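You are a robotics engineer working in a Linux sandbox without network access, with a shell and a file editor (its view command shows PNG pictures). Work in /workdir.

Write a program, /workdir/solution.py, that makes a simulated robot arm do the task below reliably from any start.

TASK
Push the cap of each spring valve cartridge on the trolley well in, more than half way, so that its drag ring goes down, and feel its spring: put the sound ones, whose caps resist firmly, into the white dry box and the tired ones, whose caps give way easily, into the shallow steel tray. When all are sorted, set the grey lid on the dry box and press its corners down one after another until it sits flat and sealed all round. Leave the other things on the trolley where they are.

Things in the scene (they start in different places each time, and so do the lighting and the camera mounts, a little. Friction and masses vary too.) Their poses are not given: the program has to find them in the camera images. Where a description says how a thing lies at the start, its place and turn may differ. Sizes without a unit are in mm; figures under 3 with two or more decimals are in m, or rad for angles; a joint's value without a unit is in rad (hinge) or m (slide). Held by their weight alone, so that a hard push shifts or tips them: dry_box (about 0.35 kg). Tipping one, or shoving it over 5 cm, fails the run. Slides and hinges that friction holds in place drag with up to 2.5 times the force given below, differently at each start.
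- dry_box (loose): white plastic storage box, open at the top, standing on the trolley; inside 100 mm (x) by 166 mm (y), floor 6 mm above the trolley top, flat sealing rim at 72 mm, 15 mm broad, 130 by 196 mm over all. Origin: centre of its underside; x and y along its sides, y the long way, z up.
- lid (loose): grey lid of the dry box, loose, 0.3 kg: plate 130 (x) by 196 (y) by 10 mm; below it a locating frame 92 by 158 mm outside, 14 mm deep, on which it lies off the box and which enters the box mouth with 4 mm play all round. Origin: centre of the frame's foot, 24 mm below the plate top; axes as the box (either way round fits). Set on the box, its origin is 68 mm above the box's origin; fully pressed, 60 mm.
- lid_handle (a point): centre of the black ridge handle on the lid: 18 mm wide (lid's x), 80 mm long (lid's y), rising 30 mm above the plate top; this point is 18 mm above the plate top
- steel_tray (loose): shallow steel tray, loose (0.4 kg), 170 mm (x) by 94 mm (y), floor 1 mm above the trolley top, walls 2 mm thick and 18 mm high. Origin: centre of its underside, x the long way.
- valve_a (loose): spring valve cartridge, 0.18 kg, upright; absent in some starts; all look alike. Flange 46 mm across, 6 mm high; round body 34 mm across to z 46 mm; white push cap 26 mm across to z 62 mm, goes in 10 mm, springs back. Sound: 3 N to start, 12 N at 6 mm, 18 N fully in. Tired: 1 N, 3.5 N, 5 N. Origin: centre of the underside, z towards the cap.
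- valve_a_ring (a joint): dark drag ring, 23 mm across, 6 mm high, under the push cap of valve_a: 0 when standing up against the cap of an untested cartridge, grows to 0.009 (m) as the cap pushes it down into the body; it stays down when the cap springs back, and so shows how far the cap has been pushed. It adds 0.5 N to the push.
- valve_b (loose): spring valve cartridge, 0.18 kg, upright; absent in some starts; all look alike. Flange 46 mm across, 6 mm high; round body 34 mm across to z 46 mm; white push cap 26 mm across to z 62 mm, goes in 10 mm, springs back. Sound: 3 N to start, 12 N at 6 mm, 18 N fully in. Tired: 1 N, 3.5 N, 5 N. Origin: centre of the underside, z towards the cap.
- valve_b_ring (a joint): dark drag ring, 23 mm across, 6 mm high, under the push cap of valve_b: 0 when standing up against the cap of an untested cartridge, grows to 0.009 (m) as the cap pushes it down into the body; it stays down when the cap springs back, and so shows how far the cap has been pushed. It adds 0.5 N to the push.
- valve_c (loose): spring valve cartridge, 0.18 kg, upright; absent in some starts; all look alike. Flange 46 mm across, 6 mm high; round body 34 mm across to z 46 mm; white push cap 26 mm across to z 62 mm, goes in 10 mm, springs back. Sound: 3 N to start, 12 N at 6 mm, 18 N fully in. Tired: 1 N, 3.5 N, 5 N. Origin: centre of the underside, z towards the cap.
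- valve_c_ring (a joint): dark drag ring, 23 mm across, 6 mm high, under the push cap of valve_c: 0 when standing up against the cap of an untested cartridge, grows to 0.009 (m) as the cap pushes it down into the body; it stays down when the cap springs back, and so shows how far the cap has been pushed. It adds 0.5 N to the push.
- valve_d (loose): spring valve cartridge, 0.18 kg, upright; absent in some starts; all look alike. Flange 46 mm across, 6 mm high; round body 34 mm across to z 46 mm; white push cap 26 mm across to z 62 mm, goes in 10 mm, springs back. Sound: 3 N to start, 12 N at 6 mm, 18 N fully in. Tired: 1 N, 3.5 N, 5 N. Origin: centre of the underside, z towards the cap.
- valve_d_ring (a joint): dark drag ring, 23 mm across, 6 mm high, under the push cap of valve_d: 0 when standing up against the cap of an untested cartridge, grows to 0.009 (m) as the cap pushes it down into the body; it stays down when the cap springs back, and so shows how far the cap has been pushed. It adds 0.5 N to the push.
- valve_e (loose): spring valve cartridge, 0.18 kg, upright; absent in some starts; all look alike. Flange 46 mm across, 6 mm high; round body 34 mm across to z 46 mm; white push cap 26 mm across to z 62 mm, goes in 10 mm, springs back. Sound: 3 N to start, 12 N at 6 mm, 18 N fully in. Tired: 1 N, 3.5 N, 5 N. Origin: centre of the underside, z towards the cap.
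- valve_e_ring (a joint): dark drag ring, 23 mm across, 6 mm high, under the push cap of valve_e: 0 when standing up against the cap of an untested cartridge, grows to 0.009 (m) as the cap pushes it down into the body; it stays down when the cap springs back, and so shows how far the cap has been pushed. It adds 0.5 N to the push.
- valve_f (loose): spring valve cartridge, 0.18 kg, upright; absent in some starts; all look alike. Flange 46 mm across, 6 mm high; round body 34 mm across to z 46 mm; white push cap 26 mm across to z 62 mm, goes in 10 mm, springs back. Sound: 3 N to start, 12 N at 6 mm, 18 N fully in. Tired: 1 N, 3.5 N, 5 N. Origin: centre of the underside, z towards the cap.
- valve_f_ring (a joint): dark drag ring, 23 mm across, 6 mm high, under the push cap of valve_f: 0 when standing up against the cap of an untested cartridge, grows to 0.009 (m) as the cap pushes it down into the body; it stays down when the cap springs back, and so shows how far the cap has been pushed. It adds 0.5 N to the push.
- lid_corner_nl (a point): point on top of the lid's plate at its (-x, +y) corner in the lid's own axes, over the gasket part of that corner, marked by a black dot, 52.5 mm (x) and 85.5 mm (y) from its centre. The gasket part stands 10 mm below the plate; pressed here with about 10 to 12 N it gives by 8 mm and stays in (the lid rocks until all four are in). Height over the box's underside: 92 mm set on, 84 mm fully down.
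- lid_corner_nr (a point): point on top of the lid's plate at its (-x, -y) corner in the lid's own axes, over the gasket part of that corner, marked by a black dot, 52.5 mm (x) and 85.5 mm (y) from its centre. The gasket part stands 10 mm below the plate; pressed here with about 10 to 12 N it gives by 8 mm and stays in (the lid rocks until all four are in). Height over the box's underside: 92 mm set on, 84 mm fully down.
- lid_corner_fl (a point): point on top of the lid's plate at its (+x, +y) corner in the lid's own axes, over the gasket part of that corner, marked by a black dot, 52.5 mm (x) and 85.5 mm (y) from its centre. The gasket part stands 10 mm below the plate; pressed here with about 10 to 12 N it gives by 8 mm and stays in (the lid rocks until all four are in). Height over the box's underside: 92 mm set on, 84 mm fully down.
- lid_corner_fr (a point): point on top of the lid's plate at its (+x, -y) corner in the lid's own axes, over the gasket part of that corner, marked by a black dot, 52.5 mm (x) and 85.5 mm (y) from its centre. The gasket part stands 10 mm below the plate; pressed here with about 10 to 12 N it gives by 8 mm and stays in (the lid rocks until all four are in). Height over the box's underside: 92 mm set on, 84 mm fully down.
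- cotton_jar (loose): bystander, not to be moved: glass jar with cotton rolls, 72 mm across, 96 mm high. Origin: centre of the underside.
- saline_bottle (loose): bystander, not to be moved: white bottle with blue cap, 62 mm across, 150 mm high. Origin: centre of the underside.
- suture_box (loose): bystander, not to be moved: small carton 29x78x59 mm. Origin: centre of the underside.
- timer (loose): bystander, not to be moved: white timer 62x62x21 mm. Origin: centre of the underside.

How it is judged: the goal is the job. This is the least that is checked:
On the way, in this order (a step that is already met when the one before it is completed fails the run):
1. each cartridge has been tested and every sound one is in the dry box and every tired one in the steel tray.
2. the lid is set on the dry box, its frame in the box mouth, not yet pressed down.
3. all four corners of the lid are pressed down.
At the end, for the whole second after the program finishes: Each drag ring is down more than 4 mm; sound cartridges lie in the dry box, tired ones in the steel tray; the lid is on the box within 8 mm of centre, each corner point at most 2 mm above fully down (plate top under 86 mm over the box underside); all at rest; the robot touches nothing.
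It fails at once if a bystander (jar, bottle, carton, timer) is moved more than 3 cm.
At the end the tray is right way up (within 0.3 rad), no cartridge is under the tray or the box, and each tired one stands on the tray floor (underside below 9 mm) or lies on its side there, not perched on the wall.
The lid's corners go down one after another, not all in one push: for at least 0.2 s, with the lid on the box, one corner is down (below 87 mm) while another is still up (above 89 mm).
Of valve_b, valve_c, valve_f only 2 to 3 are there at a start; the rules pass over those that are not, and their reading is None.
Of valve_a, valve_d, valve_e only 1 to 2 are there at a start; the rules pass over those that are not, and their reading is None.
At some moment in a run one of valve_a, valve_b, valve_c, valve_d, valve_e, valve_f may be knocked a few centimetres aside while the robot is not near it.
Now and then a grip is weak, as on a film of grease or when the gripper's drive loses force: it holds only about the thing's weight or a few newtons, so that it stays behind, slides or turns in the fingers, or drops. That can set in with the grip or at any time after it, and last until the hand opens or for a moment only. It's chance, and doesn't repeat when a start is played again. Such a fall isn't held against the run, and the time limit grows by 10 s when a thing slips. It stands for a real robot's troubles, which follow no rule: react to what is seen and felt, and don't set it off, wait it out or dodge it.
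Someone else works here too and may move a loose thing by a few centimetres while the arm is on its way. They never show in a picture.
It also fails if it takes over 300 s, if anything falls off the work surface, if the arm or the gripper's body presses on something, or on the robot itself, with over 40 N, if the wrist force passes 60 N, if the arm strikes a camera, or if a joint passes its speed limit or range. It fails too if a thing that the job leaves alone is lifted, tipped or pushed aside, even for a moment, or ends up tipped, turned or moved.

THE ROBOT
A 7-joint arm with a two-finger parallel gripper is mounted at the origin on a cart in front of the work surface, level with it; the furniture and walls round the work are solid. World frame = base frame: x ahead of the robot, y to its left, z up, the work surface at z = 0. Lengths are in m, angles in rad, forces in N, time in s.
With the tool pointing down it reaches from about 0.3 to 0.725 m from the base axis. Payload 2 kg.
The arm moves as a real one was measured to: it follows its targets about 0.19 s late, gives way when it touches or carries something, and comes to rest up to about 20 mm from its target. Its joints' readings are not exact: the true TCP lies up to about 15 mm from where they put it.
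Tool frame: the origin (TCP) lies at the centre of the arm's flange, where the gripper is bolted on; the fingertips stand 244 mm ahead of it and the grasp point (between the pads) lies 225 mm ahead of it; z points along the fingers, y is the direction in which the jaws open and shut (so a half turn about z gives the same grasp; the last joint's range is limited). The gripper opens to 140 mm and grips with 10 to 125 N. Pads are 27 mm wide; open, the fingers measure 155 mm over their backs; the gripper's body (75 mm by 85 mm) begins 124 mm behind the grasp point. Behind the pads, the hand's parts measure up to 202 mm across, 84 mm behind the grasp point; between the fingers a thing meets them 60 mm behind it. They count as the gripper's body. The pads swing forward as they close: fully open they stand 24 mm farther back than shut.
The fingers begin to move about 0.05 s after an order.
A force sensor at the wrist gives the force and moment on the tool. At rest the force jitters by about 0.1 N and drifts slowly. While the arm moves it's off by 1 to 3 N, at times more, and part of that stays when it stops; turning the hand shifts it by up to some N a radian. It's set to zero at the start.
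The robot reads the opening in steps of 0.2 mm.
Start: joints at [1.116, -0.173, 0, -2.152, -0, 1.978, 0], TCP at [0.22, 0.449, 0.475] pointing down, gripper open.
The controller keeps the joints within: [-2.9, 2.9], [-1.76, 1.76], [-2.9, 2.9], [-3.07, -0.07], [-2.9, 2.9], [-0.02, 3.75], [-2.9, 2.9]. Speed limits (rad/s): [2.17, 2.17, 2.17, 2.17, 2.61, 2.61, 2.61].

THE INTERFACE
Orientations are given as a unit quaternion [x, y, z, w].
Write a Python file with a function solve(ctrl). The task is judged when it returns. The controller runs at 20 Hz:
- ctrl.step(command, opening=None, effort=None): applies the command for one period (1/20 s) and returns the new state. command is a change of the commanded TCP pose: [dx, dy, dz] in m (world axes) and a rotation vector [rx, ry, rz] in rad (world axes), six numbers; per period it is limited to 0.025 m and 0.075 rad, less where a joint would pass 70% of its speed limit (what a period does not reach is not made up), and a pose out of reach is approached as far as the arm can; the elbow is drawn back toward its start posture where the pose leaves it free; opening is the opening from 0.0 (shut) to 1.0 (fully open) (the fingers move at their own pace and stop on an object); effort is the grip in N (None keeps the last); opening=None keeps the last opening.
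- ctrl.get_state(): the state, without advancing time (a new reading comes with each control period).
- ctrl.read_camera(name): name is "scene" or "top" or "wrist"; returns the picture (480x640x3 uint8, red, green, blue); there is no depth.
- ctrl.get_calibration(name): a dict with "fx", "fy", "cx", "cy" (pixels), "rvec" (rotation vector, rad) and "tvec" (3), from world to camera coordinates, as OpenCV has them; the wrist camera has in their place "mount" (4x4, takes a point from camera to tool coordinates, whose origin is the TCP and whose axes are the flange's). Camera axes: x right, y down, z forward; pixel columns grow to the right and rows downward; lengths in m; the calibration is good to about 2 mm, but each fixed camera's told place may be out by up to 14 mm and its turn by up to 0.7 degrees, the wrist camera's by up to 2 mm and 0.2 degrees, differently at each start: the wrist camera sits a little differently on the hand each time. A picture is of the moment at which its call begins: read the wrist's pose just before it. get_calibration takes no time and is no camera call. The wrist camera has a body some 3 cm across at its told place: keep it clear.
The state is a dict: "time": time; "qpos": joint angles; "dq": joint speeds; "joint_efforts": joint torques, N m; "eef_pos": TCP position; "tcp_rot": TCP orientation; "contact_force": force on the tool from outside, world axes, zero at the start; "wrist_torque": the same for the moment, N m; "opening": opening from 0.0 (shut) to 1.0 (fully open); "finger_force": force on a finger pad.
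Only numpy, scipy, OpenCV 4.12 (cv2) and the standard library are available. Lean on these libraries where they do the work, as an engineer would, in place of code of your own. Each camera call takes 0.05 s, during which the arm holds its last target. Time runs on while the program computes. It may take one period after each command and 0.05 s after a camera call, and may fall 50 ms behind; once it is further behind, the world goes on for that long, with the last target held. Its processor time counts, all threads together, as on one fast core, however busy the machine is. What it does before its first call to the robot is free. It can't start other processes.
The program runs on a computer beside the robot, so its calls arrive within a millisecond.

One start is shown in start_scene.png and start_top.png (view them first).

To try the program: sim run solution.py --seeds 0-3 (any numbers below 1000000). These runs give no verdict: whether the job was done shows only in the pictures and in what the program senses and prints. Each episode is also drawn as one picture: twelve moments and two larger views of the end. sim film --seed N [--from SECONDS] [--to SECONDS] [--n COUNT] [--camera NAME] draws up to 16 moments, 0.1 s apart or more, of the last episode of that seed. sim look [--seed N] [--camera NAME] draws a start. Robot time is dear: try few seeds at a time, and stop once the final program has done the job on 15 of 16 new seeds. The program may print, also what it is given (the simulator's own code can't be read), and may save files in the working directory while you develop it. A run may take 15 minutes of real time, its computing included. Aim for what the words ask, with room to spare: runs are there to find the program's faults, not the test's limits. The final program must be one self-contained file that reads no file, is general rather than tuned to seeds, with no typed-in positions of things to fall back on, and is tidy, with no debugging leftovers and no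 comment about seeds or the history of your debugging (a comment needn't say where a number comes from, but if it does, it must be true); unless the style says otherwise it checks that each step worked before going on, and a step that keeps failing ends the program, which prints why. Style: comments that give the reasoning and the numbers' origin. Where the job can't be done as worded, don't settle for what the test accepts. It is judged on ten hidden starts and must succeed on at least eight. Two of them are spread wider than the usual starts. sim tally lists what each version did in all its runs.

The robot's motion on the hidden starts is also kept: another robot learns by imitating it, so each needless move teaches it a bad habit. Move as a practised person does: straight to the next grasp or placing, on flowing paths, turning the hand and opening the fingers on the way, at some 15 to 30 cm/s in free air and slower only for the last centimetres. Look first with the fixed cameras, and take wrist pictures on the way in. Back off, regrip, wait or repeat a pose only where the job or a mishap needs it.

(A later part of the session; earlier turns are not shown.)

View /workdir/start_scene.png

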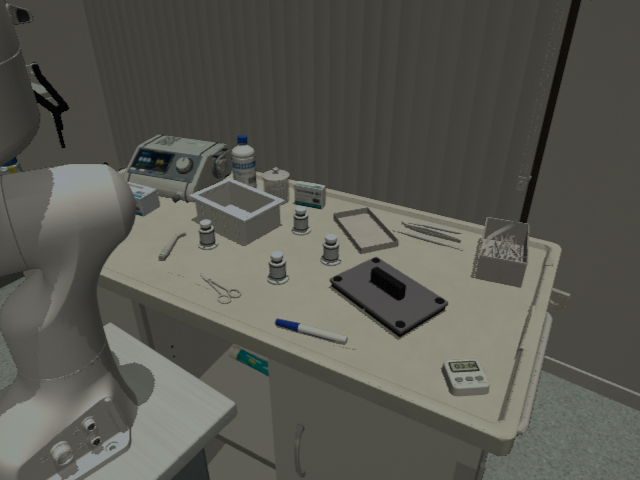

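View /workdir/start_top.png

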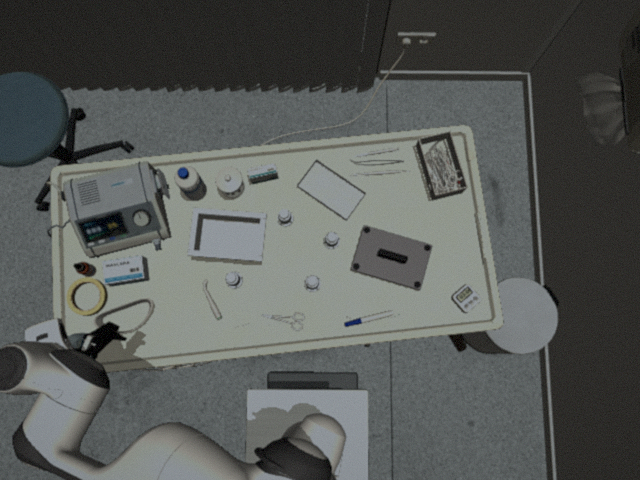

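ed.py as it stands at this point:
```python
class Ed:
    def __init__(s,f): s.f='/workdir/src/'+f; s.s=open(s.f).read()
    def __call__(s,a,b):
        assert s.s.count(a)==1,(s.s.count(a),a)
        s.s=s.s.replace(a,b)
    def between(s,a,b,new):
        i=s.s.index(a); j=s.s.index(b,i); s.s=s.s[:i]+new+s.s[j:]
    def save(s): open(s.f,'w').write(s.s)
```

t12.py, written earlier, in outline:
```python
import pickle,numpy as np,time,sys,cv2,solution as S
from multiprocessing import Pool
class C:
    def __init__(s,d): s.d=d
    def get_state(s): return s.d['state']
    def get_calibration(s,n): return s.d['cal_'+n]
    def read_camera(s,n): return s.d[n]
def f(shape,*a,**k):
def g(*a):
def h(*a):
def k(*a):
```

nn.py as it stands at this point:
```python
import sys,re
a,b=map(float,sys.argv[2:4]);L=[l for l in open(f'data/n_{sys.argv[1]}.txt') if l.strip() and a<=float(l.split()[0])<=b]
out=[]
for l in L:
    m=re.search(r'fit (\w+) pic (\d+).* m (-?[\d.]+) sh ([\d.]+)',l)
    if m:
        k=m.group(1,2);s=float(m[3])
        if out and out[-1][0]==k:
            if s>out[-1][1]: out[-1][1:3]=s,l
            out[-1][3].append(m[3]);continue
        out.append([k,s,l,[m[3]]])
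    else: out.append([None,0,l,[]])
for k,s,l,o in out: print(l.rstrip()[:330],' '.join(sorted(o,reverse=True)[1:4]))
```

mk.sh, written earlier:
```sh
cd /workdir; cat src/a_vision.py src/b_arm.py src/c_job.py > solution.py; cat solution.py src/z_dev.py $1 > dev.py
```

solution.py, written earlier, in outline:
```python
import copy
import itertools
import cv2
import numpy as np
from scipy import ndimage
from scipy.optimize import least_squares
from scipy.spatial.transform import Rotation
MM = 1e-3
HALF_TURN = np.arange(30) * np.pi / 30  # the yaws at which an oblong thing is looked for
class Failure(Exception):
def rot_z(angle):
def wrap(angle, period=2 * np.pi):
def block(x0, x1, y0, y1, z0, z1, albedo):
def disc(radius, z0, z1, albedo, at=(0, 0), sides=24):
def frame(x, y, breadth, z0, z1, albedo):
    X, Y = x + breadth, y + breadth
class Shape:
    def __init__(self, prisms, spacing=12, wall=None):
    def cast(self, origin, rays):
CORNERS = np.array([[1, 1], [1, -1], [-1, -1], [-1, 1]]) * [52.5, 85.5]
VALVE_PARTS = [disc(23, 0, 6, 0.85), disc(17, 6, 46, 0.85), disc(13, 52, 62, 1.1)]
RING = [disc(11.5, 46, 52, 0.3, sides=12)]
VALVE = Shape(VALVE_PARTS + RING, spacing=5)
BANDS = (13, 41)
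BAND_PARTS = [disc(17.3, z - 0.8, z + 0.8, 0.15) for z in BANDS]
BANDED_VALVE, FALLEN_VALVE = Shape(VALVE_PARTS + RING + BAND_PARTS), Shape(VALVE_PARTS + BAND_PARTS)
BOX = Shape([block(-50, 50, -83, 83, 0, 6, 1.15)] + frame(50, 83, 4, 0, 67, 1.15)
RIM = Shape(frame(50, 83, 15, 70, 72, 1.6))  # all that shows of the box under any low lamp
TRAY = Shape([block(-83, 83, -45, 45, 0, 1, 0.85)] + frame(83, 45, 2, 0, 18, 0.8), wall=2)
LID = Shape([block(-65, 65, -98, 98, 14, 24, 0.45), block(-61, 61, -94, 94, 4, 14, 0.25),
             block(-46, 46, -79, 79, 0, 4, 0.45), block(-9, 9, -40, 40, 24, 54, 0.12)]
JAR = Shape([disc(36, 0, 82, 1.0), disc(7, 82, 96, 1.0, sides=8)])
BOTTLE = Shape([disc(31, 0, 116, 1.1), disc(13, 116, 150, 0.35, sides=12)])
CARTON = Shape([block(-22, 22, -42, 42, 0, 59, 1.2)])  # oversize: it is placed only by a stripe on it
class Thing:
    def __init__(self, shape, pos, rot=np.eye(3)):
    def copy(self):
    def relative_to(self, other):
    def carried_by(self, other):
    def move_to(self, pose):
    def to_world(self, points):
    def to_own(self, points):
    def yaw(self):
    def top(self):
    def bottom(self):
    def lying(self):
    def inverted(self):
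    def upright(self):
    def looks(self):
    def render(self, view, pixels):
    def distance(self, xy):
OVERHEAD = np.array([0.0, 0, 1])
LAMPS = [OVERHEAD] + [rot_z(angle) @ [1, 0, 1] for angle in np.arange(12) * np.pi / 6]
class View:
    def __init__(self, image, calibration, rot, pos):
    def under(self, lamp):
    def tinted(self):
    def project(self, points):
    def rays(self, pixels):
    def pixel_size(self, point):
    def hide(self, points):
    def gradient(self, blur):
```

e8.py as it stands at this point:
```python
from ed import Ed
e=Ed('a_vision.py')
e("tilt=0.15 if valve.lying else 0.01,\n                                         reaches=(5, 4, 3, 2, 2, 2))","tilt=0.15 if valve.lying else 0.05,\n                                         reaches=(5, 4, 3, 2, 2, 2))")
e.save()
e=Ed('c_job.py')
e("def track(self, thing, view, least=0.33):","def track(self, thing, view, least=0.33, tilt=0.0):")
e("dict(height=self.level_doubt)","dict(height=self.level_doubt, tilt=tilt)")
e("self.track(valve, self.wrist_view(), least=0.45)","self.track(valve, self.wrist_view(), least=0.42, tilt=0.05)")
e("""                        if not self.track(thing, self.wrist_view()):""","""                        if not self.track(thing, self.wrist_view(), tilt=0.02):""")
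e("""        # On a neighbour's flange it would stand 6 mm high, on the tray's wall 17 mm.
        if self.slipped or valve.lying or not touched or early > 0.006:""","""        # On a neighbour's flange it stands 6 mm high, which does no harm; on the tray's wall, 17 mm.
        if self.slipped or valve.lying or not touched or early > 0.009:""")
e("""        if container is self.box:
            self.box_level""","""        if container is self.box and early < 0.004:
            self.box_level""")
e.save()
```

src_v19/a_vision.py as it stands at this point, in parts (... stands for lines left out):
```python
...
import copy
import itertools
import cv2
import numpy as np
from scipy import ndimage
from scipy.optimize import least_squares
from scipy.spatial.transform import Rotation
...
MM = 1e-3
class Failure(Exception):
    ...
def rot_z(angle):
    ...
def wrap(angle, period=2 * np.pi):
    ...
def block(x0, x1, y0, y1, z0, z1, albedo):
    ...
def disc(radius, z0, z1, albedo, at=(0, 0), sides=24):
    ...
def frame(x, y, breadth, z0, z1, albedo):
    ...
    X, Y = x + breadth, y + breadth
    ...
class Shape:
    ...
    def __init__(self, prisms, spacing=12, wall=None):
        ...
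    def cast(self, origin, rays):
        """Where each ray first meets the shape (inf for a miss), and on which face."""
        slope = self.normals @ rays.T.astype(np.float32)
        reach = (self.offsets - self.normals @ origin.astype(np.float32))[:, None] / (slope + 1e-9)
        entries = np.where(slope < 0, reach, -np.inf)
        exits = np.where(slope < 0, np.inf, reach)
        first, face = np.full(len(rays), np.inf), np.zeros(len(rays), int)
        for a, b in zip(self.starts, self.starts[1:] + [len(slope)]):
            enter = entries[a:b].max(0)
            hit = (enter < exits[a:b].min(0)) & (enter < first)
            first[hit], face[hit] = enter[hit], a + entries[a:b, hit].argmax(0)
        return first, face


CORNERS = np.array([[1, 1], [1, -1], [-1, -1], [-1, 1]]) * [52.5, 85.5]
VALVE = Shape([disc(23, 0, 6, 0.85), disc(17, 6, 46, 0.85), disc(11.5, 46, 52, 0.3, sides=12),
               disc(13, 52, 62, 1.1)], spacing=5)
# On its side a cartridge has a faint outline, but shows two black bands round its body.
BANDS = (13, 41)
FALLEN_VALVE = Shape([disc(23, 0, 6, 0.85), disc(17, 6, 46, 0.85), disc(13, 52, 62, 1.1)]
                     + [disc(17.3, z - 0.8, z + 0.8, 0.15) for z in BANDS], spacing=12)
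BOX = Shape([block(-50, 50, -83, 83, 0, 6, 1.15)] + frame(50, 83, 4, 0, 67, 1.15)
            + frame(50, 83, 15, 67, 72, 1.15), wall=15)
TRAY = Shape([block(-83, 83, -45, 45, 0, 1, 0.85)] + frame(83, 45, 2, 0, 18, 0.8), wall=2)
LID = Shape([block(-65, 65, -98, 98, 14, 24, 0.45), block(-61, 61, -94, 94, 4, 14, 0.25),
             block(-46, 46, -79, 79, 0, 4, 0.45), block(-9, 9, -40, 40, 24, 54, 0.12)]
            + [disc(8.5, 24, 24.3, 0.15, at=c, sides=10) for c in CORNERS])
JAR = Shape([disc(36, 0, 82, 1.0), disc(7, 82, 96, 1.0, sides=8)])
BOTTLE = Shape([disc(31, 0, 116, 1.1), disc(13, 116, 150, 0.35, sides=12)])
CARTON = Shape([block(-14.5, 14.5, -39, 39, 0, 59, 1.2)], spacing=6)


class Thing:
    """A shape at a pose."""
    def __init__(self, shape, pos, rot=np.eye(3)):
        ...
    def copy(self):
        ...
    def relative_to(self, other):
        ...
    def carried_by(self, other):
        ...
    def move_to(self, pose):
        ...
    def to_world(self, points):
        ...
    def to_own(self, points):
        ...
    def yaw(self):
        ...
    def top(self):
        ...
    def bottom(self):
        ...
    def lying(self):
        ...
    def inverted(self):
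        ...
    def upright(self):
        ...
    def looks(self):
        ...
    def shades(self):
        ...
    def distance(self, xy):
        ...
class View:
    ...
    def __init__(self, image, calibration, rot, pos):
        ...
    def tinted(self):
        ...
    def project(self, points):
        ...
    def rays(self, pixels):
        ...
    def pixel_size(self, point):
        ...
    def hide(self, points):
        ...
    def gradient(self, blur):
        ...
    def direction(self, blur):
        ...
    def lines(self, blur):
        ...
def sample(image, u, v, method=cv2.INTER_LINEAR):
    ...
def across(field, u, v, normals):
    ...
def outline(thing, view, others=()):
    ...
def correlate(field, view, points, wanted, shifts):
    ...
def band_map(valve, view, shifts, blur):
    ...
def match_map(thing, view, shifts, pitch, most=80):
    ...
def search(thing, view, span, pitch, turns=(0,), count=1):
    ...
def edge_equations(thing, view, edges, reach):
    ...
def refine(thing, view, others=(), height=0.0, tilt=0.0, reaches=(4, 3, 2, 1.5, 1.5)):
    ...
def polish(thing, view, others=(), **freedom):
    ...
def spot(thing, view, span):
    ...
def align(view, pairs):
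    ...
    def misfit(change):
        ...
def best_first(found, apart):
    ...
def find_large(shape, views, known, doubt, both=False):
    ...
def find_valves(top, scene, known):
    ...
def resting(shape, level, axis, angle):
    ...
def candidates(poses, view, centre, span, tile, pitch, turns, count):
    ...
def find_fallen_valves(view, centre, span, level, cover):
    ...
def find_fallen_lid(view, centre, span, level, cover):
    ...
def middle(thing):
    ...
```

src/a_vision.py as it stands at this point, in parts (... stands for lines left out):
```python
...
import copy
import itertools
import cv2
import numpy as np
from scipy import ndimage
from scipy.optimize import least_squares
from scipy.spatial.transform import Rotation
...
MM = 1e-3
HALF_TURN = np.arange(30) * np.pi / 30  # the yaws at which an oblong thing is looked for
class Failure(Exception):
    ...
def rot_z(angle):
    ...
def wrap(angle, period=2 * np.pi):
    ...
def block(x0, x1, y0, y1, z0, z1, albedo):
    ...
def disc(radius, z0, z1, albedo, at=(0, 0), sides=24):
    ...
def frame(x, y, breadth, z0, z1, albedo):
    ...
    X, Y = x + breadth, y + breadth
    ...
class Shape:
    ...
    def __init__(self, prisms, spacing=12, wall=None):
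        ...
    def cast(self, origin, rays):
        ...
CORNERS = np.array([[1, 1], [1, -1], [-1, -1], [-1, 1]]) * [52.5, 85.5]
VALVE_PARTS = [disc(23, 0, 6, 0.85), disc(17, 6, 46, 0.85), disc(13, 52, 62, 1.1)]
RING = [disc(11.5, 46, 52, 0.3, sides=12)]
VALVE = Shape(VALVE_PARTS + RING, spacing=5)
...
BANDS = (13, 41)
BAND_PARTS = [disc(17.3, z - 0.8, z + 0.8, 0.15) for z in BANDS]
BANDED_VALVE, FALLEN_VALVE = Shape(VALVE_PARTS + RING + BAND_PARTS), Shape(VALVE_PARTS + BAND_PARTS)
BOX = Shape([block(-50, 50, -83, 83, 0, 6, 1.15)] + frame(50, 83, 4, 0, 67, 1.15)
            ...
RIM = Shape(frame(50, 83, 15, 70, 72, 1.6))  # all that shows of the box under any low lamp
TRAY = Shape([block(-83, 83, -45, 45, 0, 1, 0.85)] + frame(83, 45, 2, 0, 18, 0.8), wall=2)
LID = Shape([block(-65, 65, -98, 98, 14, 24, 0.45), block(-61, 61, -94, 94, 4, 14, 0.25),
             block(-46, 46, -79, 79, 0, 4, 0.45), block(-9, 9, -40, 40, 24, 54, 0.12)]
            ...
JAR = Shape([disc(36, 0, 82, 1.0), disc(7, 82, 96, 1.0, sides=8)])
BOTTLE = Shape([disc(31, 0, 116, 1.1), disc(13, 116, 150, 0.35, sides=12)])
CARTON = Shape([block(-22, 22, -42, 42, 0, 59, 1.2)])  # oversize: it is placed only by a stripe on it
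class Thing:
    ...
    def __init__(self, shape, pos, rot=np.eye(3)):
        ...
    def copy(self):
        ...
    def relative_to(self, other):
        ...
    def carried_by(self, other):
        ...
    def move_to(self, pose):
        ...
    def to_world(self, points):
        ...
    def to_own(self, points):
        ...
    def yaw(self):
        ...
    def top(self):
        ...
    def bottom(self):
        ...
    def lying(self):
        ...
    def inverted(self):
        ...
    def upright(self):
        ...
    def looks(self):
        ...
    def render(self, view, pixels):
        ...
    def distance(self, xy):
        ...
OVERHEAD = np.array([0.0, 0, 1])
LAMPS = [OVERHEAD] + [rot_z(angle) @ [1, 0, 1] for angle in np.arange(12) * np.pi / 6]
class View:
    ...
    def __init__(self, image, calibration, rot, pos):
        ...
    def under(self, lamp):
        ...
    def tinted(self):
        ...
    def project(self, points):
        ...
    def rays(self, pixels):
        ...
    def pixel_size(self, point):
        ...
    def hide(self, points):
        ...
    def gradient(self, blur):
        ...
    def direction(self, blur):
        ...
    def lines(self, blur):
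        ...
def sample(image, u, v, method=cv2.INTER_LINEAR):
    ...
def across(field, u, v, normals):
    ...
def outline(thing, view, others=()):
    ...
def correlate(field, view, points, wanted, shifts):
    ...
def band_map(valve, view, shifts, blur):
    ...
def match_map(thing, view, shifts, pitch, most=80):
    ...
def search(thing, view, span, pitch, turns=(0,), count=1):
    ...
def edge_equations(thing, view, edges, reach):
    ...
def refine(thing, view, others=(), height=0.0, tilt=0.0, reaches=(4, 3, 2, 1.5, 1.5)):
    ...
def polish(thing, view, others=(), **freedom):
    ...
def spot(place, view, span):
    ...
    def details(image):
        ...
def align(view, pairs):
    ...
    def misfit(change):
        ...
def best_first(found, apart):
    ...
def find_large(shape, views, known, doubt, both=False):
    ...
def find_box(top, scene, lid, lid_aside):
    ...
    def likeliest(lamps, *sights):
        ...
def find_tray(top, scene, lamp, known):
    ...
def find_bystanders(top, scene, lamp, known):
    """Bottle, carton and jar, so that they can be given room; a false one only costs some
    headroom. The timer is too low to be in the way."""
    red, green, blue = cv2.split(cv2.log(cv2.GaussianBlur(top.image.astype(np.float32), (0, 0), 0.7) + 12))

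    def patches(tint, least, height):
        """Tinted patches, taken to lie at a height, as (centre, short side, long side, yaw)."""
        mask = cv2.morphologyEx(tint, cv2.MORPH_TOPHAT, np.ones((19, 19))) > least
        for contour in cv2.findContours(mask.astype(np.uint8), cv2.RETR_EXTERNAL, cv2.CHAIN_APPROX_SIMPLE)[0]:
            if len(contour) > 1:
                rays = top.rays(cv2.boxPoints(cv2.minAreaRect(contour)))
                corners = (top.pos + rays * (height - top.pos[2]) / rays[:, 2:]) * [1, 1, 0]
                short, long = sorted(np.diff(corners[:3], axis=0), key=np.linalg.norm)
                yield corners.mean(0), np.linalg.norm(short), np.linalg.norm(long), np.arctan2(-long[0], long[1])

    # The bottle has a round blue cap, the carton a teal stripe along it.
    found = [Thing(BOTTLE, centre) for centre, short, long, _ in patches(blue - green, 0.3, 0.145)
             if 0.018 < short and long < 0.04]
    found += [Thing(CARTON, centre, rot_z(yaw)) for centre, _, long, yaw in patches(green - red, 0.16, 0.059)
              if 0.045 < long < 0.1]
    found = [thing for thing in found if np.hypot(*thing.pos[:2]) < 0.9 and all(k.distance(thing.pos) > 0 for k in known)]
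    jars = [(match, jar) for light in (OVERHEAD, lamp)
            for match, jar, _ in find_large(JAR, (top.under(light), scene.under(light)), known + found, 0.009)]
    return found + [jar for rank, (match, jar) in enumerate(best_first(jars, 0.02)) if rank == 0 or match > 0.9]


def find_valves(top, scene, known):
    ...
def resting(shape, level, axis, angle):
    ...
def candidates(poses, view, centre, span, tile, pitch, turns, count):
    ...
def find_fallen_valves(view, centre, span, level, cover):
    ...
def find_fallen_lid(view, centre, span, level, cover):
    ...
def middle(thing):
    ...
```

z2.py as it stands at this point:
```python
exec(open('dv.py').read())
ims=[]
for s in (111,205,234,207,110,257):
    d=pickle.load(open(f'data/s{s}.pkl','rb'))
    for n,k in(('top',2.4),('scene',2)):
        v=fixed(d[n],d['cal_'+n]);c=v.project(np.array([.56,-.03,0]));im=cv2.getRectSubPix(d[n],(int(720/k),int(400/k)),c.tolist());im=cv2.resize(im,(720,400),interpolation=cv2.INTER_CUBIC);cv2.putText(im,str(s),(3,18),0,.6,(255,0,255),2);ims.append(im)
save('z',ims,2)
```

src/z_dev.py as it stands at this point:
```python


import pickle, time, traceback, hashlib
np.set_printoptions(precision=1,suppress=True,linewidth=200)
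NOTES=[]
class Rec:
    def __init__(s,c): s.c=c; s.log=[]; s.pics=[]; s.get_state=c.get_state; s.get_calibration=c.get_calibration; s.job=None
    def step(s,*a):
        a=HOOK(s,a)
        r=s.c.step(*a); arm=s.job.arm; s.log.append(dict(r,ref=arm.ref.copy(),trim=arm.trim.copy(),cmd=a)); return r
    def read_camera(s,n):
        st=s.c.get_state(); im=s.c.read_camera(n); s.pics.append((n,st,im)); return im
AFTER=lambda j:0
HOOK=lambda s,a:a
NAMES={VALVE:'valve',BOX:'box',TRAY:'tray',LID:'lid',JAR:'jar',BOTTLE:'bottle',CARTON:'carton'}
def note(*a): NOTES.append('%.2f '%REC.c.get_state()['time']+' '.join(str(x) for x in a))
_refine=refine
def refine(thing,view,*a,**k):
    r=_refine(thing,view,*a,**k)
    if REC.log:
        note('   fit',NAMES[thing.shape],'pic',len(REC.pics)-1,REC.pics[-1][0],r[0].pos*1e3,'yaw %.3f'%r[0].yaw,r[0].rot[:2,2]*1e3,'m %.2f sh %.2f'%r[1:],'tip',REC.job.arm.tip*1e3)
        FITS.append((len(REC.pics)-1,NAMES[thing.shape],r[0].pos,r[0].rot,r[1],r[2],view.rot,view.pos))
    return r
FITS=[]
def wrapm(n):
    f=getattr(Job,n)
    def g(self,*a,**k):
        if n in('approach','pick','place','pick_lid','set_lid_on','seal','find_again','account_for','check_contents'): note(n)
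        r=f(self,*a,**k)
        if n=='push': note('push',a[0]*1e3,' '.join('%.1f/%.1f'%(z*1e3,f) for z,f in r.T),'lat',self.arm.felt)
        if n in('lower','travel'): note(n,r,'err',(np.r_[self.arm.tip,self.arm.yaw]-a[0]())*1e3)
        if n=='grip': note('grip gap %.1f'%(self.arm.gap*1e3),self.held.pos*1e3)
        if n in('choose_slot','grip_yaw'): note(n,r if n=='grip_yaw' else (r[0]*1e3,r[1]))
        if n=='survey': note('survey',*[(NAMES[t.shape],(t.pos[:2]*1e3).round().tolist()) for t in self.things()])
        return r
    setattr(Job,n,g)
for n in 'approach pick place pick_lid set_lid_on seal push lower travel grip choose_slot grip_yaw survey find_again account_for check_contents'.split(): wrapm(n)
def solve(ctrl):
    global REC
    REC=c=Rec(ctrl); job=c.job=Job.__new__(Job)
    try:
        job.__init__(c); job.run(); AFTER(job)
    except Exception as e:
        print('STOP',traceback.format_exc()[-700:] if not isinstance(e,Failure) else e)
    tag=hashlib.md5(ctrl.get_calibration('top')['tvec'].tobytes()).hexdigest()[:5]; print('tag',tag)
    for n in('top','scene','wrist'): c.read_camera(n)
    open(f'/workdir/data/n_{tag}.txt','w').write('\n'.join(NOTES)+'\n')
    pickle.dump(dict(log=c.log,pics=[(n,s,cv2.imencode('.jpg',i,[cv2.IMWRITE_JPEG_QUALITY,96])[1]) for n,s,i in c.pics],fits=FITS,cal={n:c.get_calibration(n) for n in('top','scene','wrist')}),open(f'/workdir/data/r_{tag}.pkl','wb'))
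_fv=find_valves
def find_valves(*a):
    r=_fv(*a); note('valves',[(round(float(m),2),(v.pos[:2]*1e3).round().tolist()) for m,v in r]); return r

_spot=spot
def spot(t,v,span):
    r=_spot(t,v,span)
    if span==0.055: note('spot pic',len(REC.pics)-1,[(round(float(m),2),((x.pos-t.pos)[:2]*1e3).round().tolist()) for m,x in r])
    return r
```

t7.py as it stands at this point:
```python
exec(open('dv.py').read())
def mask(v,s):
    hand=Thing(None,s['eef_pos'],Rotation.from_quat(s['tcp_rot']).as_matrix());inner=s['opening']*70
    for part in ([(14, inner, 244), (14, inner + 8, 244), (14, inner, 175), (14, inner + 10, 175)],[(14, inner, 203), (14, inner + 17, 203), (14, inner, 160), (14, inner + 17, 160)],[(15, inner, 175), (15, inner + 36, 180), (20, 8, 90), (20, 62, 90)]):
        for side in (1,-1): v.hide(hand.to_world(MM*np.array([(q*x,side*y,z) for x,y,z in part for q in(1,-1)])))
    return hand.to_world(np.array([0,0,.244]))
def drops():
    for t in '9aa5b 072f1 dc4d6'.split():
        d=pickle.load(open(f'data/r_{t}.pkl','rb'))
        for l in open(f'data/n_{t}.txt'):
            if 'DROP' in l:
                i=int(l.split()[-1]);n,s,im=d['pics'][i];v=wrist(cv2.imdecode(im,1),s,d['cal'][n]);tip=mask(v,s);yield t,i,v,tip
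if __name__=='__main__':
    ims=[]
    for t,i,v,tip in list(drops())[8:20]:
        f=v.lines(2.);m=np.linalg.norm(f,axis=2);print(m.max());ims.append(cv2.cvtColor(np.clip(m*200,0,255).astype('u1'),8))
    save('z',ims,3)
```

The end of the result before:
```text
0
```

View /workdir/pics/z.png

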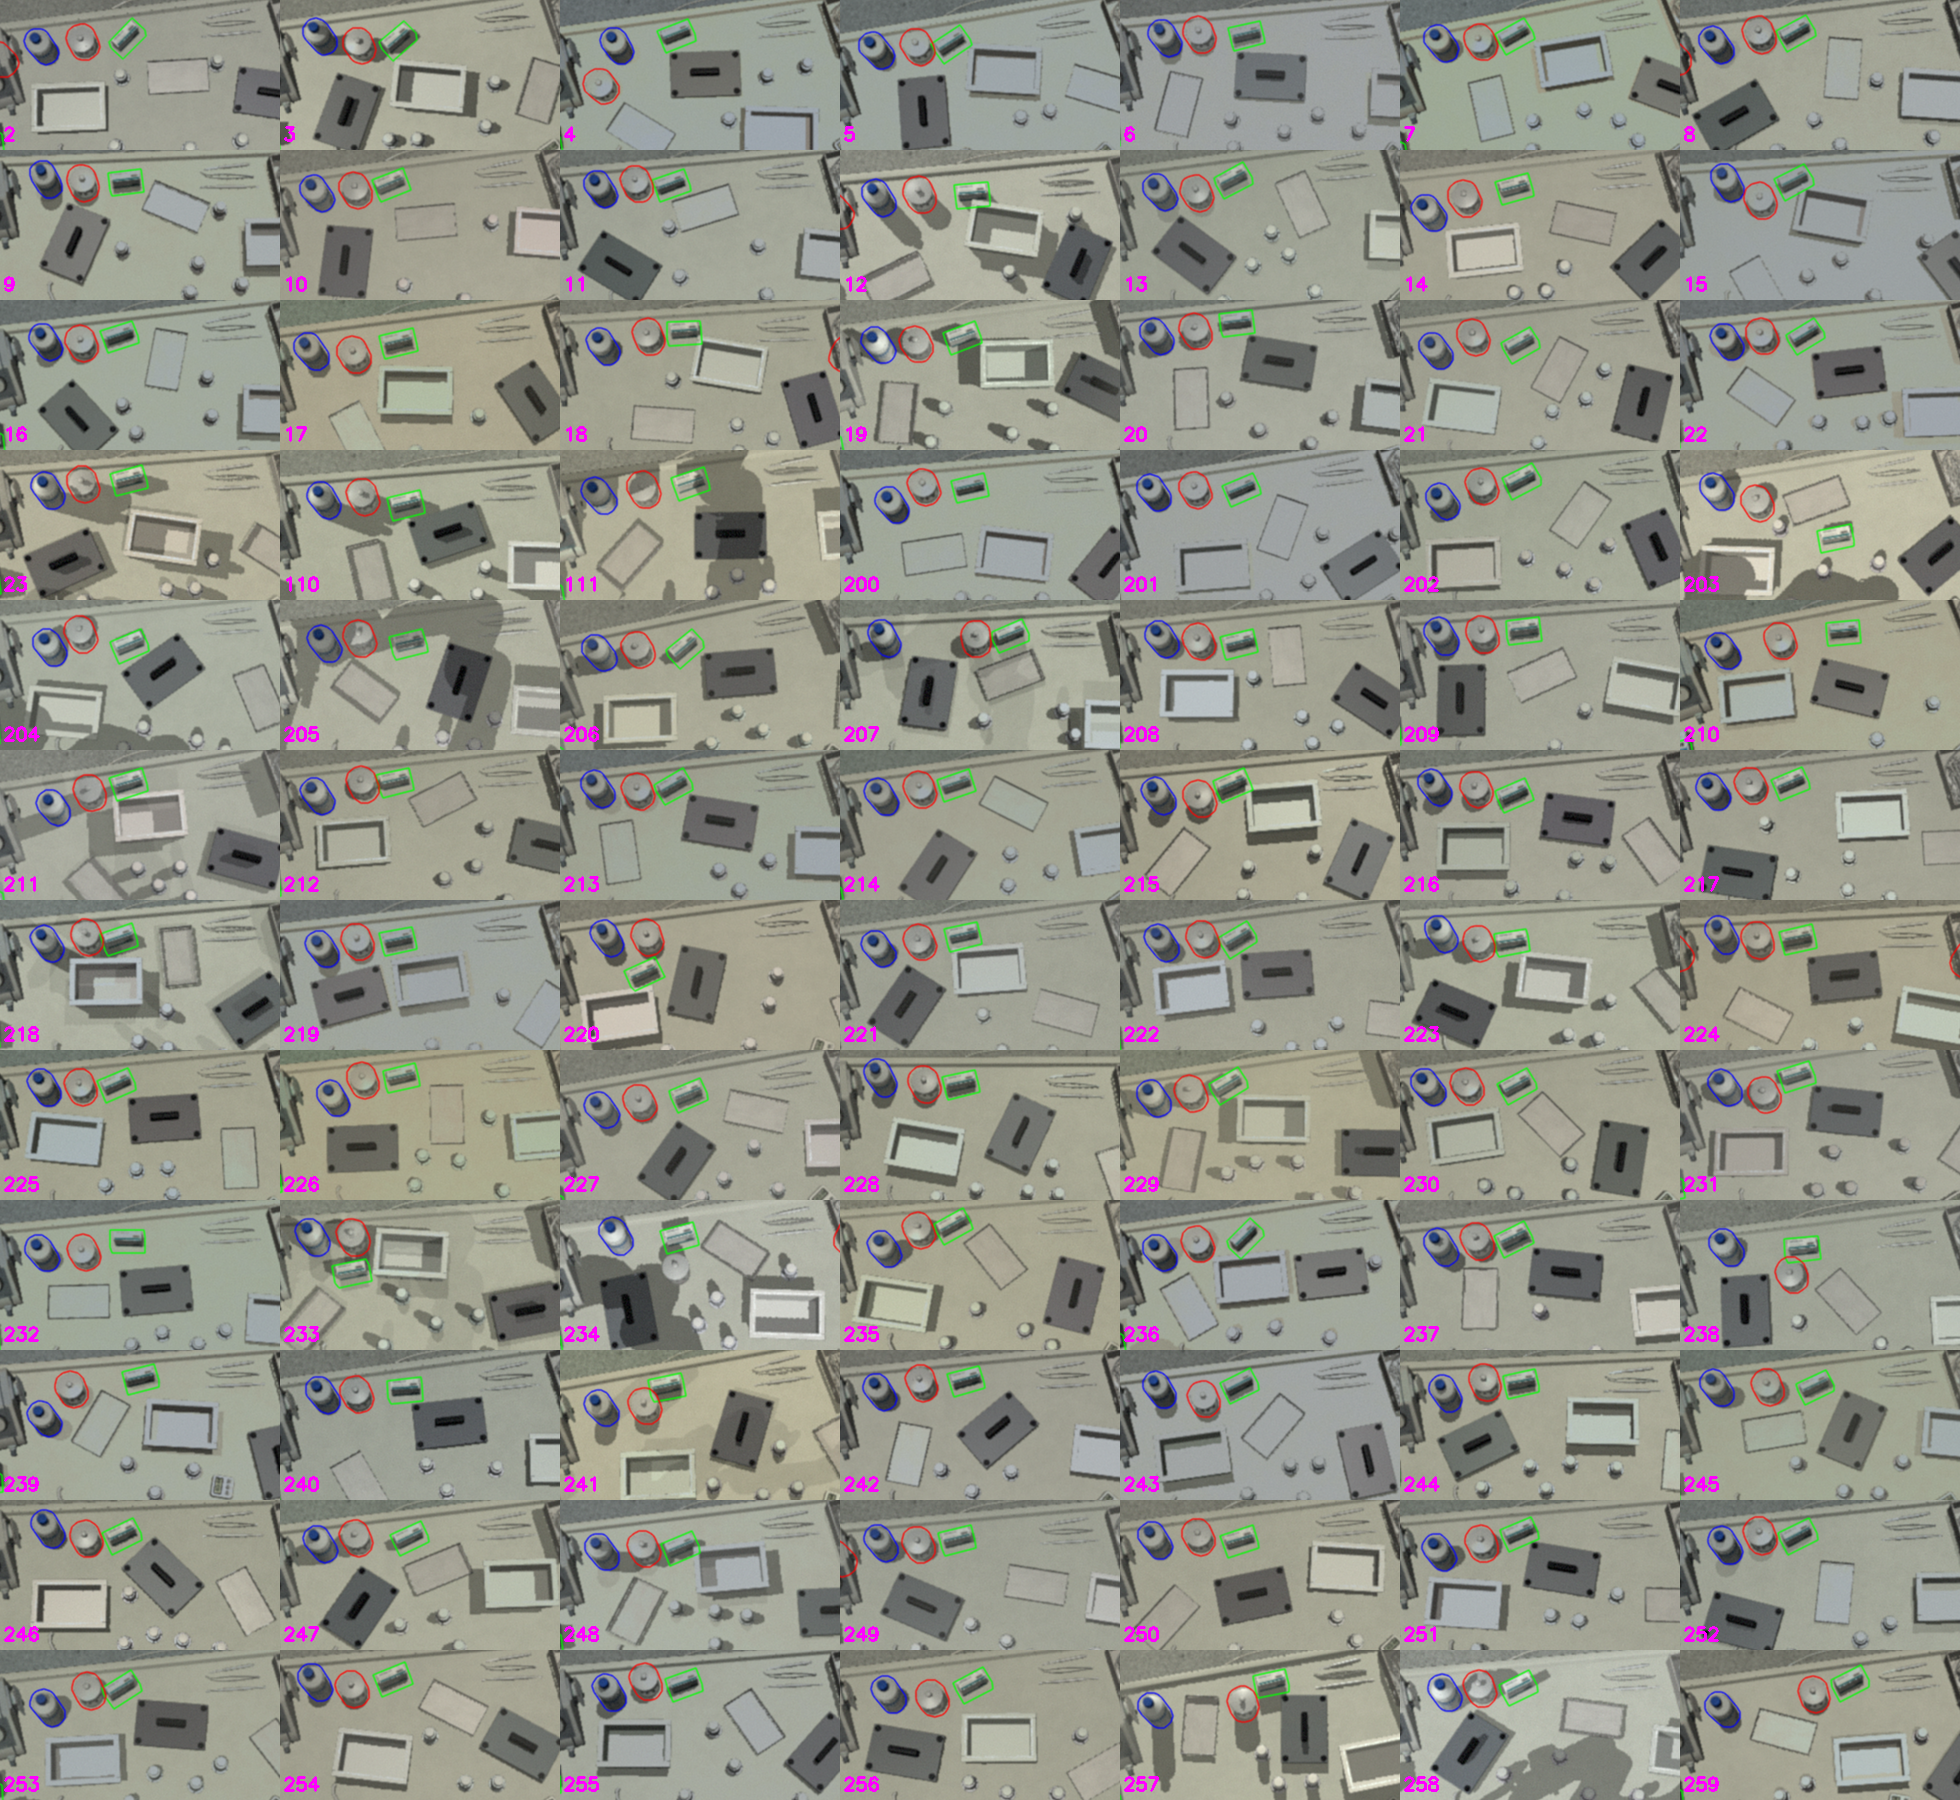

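```bash
cd /workdir; export OMP_NUM_THREADS=1 OPENBLAS_NUM_THREADS=1; cat > e17.py <<'E'
from ed import Ed
e=Ed('a_vision.py')
e("JAR = Shape([disc(36, 0, 82, 1.0), disc(7, 82, 96, 1.0, sides=8)])","JAR = Shape([disc(36, 0, 82, 1.0), disc(7, 82, 96, 1.0, sides=8)])")
e("known + found, 0.009)]","known + found, 0.009,\n                                            both=light is lamp)]")
e.save()
E
python3 e17.py; sh mk.sh; cat > t18.py <<'E'
import pickle,numpy as np
from solution import *
from multiprocessing import Pool
from t12 import C,SE
def one(s):
    j=Job(C(pickle.load(open(f'data/s{s}.pkl','rb'))))
    b=[({JAR:'J',BOTTLE:'B',CARTON:'C'}[t.shape],*(t.pos[:2]*1e3).round().astype(int).tolist()) for t in j.bystanders if -.33<t.pos[1]<.36 or t.shape is BOTTLE]
    return s,b
for s,b in Pool(4).map(one,SE):
    if sorted(x[0] for x in b)!=['B','C','J'] or s==234: print(s,b)
E
python3 t18.py; sed -i 's/^def spot(t,v,span):/def spot(t,v,span):/; s/((x.pos-t.pos)\[:2\]/((x.pos-t)[:2]/' src/z_dev.py; sh mk.sh; sim run dev.py --seeds 110-111 | grep -v drawn; sim run dev.py --seeds 234 | grep -v drawn
```

```text
11 [('B', 571, 526), ('B', 712, 322), ('C', 734, 131), ('J', 734, 226)]
204 [('B', 575, 510), ('B', 688, 289), ('C', 704, 77), ('J', 732, 211)]
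225 [('B', 574, 526), ('B', 716, 311), ('C', 734, 116), ('J', 722, 215)]
234 [('B', 730, 270), ('C', 730, 101), ('J', 635, 109)]
236 [('B', 581, 481), ('B', 686, 318), ('C', 729, 86), ('J', 713, 217)]
238 [('B', 541, 515), ('B', 695, 296), ('C', 697, 96), ('J', 621, 122)]
257 [('B', 558, 530), ('B', 676, 331), ('C', 740, 9), ('J', 682, 91)]
seed 110: ran (48.48 s, 1.73 s of it while the program computed)
  peaks (forces smoothed over 0.04 s; joint_speed as a share of its limit): {'wrist_N': 32.21, 'joint_speed': 0.38}
  printed:
    5.5 s: 11.8 N half way in: sound
    12.6 s: 11.1 N half way in: sound
    19.8 s: 3.5 N half way in: tired
    21.7 s: the grip is weak; gripping harder
    23.5 s: cartridge: it may not rest where it should
    24.1 s: found it upright, in its place
    26.8 s: 11.3 N half way in: sound
    46.4 s: sealed; the corners stopped within 2.0 mm of one height
    tag f8ba7
seed 111: ran (48.58 s, 1.88 s of it while the program computed)
  peaks (forces smoothed over 0.04 s; joint_speed as a share of its limit): {'wrist_N': 30.16, 'joint_speed': 0.6}; upsets: ['valve_b knocked at 14.1 s']
  printed:
    5.0 s: 3.9 N half way in: tired
    11.4 s: 11.7 N half way in: sound
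    19.2 s: 12.1 N half way in: sound
    26.8 s: 3.2 N half way in: tired
    46.4 s: sealed; the corners stopped within 2.0 mm of one height
    tag 2652e
2 run
seed 234: ran (48.97 s, 1.57 s of it while the program computed)
  peaks (forces smoothed over 0.04 s; joint_speed as a share of its limit): {'wrist_N': 29.27, 'joint_speed': 0.58}; upsets: ['valve_b was moved 15 mm at 3.2 s', 'valve_e knocked at 39.3 s']
  printed:
    5.0 s: 3.7 N half way in: tired
    11.4 s: 4.0 N half way in: tired
    18.3 s: 11.3 N half way in: sound
    24.7 s: 11.7 N half way in: sound
    28.6 s: a sorted cartridge has been knocked aside
    28.6 s: a sorted cartridge has been knocked aside
    45.3 s: sealed; the corners stopped within 2.1 mm of one height
    45.9 s: a cartridge does not show in the tray; looking closer
    47.4 s: found it upright, in its place
    tag dc4ff
1 run
```

```bash
cd /workdir; export OMP_NUM_THREADS=1 OPENBLAS_NUM_THREADS=1; for t in f8ba7 2652e dc4ff; do echo == $t; grep -h -E 'spot pic|top \[|valves' data/n_$t.txt | cut -c1-190; python3 nn.py $t 0 99 | grep wrist | awk '{for(i=1;i<=NF;i++) if($i=="m"){ if($(i+3)>.5) a[$3]=a[$3]" "int($(i+1)*100)}} END{for(k in a) print k,a[k]}'; done
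cat > t19.py <<'E'
exec(open('t7.py').read().split("def drops")[0])
import solution as S
from t12 import C
SH=dict(valve=VALVE,box=BOX,tray=TRAY,lid=LID)
for t,s in(('f8ba7',110),('2652e',111),('dc4ff',234)):
    j=S.Job(C(pickle.load(open(f'data/s{s}.pkl','rb'))));lamp=j.lamps[j.box]
    d=pickle.load(open(f'data/r_{t}.pkl','rb'));best={}
    for f in d['fits']:
        if d['pics'][f[0]][0]=='wrist' and f[5]>.45 and f[4]>.25 and f[4]>best.get(f[:2],[0]*5)[4]: best[f[:2]]=f
    out={}
    for f in best.values():
        n,st,im=d['pics'][f[0]];v=wrist(cv2.imdecode(im,1),st,d['cal'][n]);mask(v,st)
        if f[1]=='tray': v=v.tinted()
        th=Thing(SH[f[1]],f[2],f[3]);a=refine(th,v,height=.003,reaches=(6,4,3,2,2,2));b=refine(th,v.under(lamp),height=.003,reaches=(6,4,3,2,2,2))
        out.setdefault(f[1],[]).append((a[1],b[1],np.linalg.norm((a[0].pos-b[0].pos)[:2])*1e3))
    for k,o in out.items(): o=np.array(o);print(s,k,len(o),'overhead %.2f lamp %.2f'%tuple(np.median(o[:,:2],0)),'p10 %.2f %.2f'%tuple(np.percentile(o[:,:2],10,0)),'shift med %.1f max %.1f'%(np.median(o[:,2]),o[:,2].max()))
E
python3 t19.py
```

```text
== f8ba7
1.66 valves [(0.62, [438.0, -111.0]), (0.6, [512.0, -132.0]), (0.59, [414.0, -4.0]), (0.59, [457.0, 56.0]), (0.3, [671.0, 322.0]), (0.28, [538.0, 393.0]), (0.26, [608.0, -237.0]), (0.26, [39
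26.84    fit box pic 34 top [ 549.  -286.1   -0. ] yaw -0.001 [0. 0.] m 0.97 sh 1.00 tip [445.9  -5.2  69.3]
26.84    fit box pic 34 top [ 549.  -286.1   -0. ] yaw -0.001 [0. 0.] m 0.97 sh 1.00 tip [445.9  -5.2  69.3]
26.84 spot pic 34 [(0.25, [37.0, 10.0]), (0.28, [3.0, -38.0]), (0.57, [-1.0, 1.0]), (0.3, [-24.0, 9.0]), (0.32, [-23.0, -19.0]), (0.22, [-22.0, -54.0]), (0.22, [-48.0, 37.0]), (0.22, [-48.0,
26.84 spot pic 34 [(0.21, [33.0, -44.0]), (0.55, [0.0, -0.0]), (0.23, [-22.0, 46.0]), (0.31, [-25.0, -46.0]), (0.22, [-51.0, -10.0]), (0.25, [-51.0, -41.0])]
30.93 valves [(0.28, [574.0, 391.0]), (0.25, [584.0, 477.0]), (0.25, [303.0, -484.0]), (0.25, [431.0, 278.0]), (0.22, [356.0, 242.0]), (0.22, [372.0, -316.0]), (0.22, [281.0, -90.0]), (0.2, 
30.98    fit tray pic 41 top [529.4 186.5  -0. ] yaw 0.292 [0. 0.] m 0.57 sh 1.00 tip [ 543.1 -294.1   38.5]
30.98    fit tray pic 41 top [529.4 186.5  -0. ] yaw 0.292 [0. 0.] m 0.57 sh 1.00 tip [ 543.1 -294.1   38.5]
30.98 spot pic 41 [(0.27, [57.0, -26.0]), (0.25, [38.0, -33.0]), (0.22, [31.0, 58.0]), (0.28, [11.0, -40.0]), (0.55, [0.0, 0.0]), (0.28, [-6.0, 49.0]), (0.26, [-24.0, -57.0]), (0.24, [-36.0,
47.03    fit tray pic 55 top [529.4 186.5  -0. ] yaw 0.295 [0. 0.] m 0.57 sh 1.00 tip [ 496.4 -370.7  148.9]
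47.03    fit tray pic 55 top [529.4 186.5  -0. ] yaw 0.295 [0. 0.] m 0.57 sh 1.00 tip [ 496.4 -370.7  148.9]
47.03 spot pic 55 [(0.24, [45.0, -30.0]), (0.21, [31.0, 58.0]), (0.28, [11.0, -41.0]), (0.54, [0.0, 0.0]), (0.23, [-6.0, 49.0]), (0.24, [-24.0, -57.0]), (0.23, [-36.0, -14.0]), (0.24, [-40.0
lid  65 88 85 90 88 90 92 93
box  90 90 94 94 95 62 89 94 96
valve  60 68 63 71 76 66 66 56 51 54 42 9 45 72 53 66 65 11 56 38 54 51 52 59 44
tray  67
== 2652e
1.67 valves [(0.71, [398.0, 138.0]), (0.64, [453.0, -130.0]), (0.64, [484.0, -47.0]), (0.61, [440.0, 18.0]), (0.3, [672.0, -285.0]), (0.29, [715.0, 179.0]), (0.26, [685.0, -134.0]), (0.24, [
26.85    fit tray pic 35 top [561.6 264.2  -0. ] yaw 2.407 [0. 0.] m 0.42 sh 1.00 tip [494.1 -39.   70.8]
26.85    fit tray pic 35 top [561.  263.8  -0. ] yaw 2.414 [0. 0.] m 0.48 sh 1.00 tip [494.1 -39.   70.8]
26.85 spot pic 35 [(0.28, [29.0, 44.0]), (0.55, [3.0, 0.0]), (0.28, [-37.0, -20.0])]
30.88 valves [(0.32, [681.0, -269.0]), (0.26, [470.0, 484.0]), (0.26, [349.0, -116.0]), (0.25, [318.0, -427.0]), (0.25, [518.0, -23.0]), (0.23, [696.0, 62.0]), (0.21, [284.0, 177.0]), (0.21,
47.08    fit tray pic 58 top [561.7 264.1  -0. ] yaw 2.406 [0. 0.] m 0.36 sh 1.00 tip [ 539.8 -437.6  150.9]
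47.08    fit tray pic 58 top [561.2 263.6  -0. ] yaw 2.408 [0. 0.] m 0.42 sh 1.00 tip [ 539.8 -437.6  150.9]
47.08 spot pic 58 [(0.21, [55.0, 10.0]), (0.27, [25.0, 42.0]), (0.53, [-1.0, -3.0]), (0.29, [-41.0, -23.0])]
47.08 spot pic 58 [(0.22, [48.0, -45.0]), (0.26, [33.0, 39.0]), (0.21, [30.0, -22.0]), (0.33, [-0.0, -51.0]), (0.51, [-2.0, -5.0]), (0.23, [-23.0, 51.0]), (0.27, [-38.0, -21.0]), (0.26, [-55
lid  69 82 75 90 90 86 85 84 87 89 89
box  85 85 88 54 86 57 56
valve  56 48 47 47 57 52 53 49 39 56 11 38 44 45 41 4 55 57 42 46 42 45
tray  39 24 51 48
== dc4ff
1.41 valves [(0.62, [558.0, 7.0]), (0.61, [438.0, -23.0]), (0.57, [490.0, 57.0]), (0.43, [628.0, -194.0]), (0.3, [669.0, -186.0]), (0.28, [628.0, 97.0]), (0.23, [669.0, 169.0]), (0.22, [276.
28.82 valves [(0.31, [669.0, -215.0]), (0.24, [277.0, -52.0]), (0.22, [279.0, 211.0]), (0.21, [548.0, 69.0]), (0.21, [528.0, 413.0]), (0.21, [299.0, -265.0]), (0.21, [354.0, -471.0]), (0.2, 
28.87    fit tray pic 48 top [704.8 -47.    0. ] yaw 0.946 [-0.  0.] m 0.46 sh 1.00 tip [ 503.  -231.1   37.1]
28.87    fit tray pic 48 top [704.7 -47.1   0. ] yaw 0.947 [-0.  0.] m 0.47 sh 1.00 tip [ 503.  -231.1   37.1]
28.87 spot pic 48 [(0.33, [62.0, 56.0]), (0.24, [36.0, 16.0]), (0.52, [8.0, -7.0]), (0.24, [7.0, -39.0]), (0.25, [5.0, 52.0]), (0.21, [-19.0, -17.0]), (0.22, [-19.0, 21.0]), (0.27, [-38.0, -
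28.87 spot pic 48 [(0.52, [7.0, -8.0]), (0.24, [-20.0, -50.0]), (0.24, [-38.0, 7.0]), (0.26, [-52.0, -15.0])]
45.97    fit tray pic 66 top [705.  -46.4   0. ] yaw 0.953 [-0.  0.] m 0.45 sh 1.00 tip [ 454.8 -254.   148.2]
45.97    fit tray pic 66 top [704.9 -46.5   0. ] yaw 0.955 [-0.  0.] m 0.46 sh 1.00 tip [ 454.8 -254.   148.2]
45.97 spot pic 66 [(0.27, [46.0, -22.0]), (0.21, [40.0, 37.0]), (0.4, [20.0, 10.0]), (0.28, [-4.0, -27.0]), (0.26, [-42.0, -41.0]), (0.22, [-49.0, -2.0])]
45.97 spot pic 66 [(0.39, [1.0, 1.0]), (0.36, [-35.0, -54.0]), (0.23, [-41.0, 23.0]), (0.21, [-57.0, -5.0])]
lid  44 88 95 83 90 90 84 85 85
box  91 92 92 88 83 61
valve  67 60 44 59 48 48 37 46 41 11 44 39 82 73 61 55 53 10 54 56 45 49 51 41 54
tray  42 41 42 40 59
110 valve 24 overhead 0.57 lamp 0.46 p10 0.47 0.34 shift med 0.3 max 0.9
110 box 12 overhead 0.87 lamp 0.85 p10 0.43 0.36 shift med 0.3 max 2.1
110 tray 1 overhead 0.60 lamp 0.56 p10 0.60 0.56 shift med 0.0 max 0.0
110 lid 9 overhead 0.89 lamp 0.86 p10 0.67 0.67 shift med 0.1 max 0.4
111 valve 21 overhead 0.49 lamp 0.38 p10 0.41 0.29 shift med 0.6 max 1.5
111 tray 4 overhead 0.46 lamp 0.38 p10 0.35 0.27 shift med 0.8 max 1.3
111 box 7 overhead 0.73 lamp 0.82 p10 0.54 0.73 shift med 0.4 max 1.1
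111 lid 11 overhead 0.86 lamp 0.86 p10 0.76 0.81 shift med 0.1 max 1.4
234 valve 24 overhead 0.51 lamp 0.41 p10 0.40 0.19 shift med 0.6 max 1.5
234 tray 7 overhead 0.39 lamp 0.24 p10 0.31 0.08 shift med 0.9 max 3.9
234 box 9 overhead 0.85 lamp 0.89 p10 0.56 0.72 shift med 0.4 max 0.8
234 lid 9 overhead 0.85 lamp 0.84 p10 0.73 0.73 shift med 0.1 max 0.5
```

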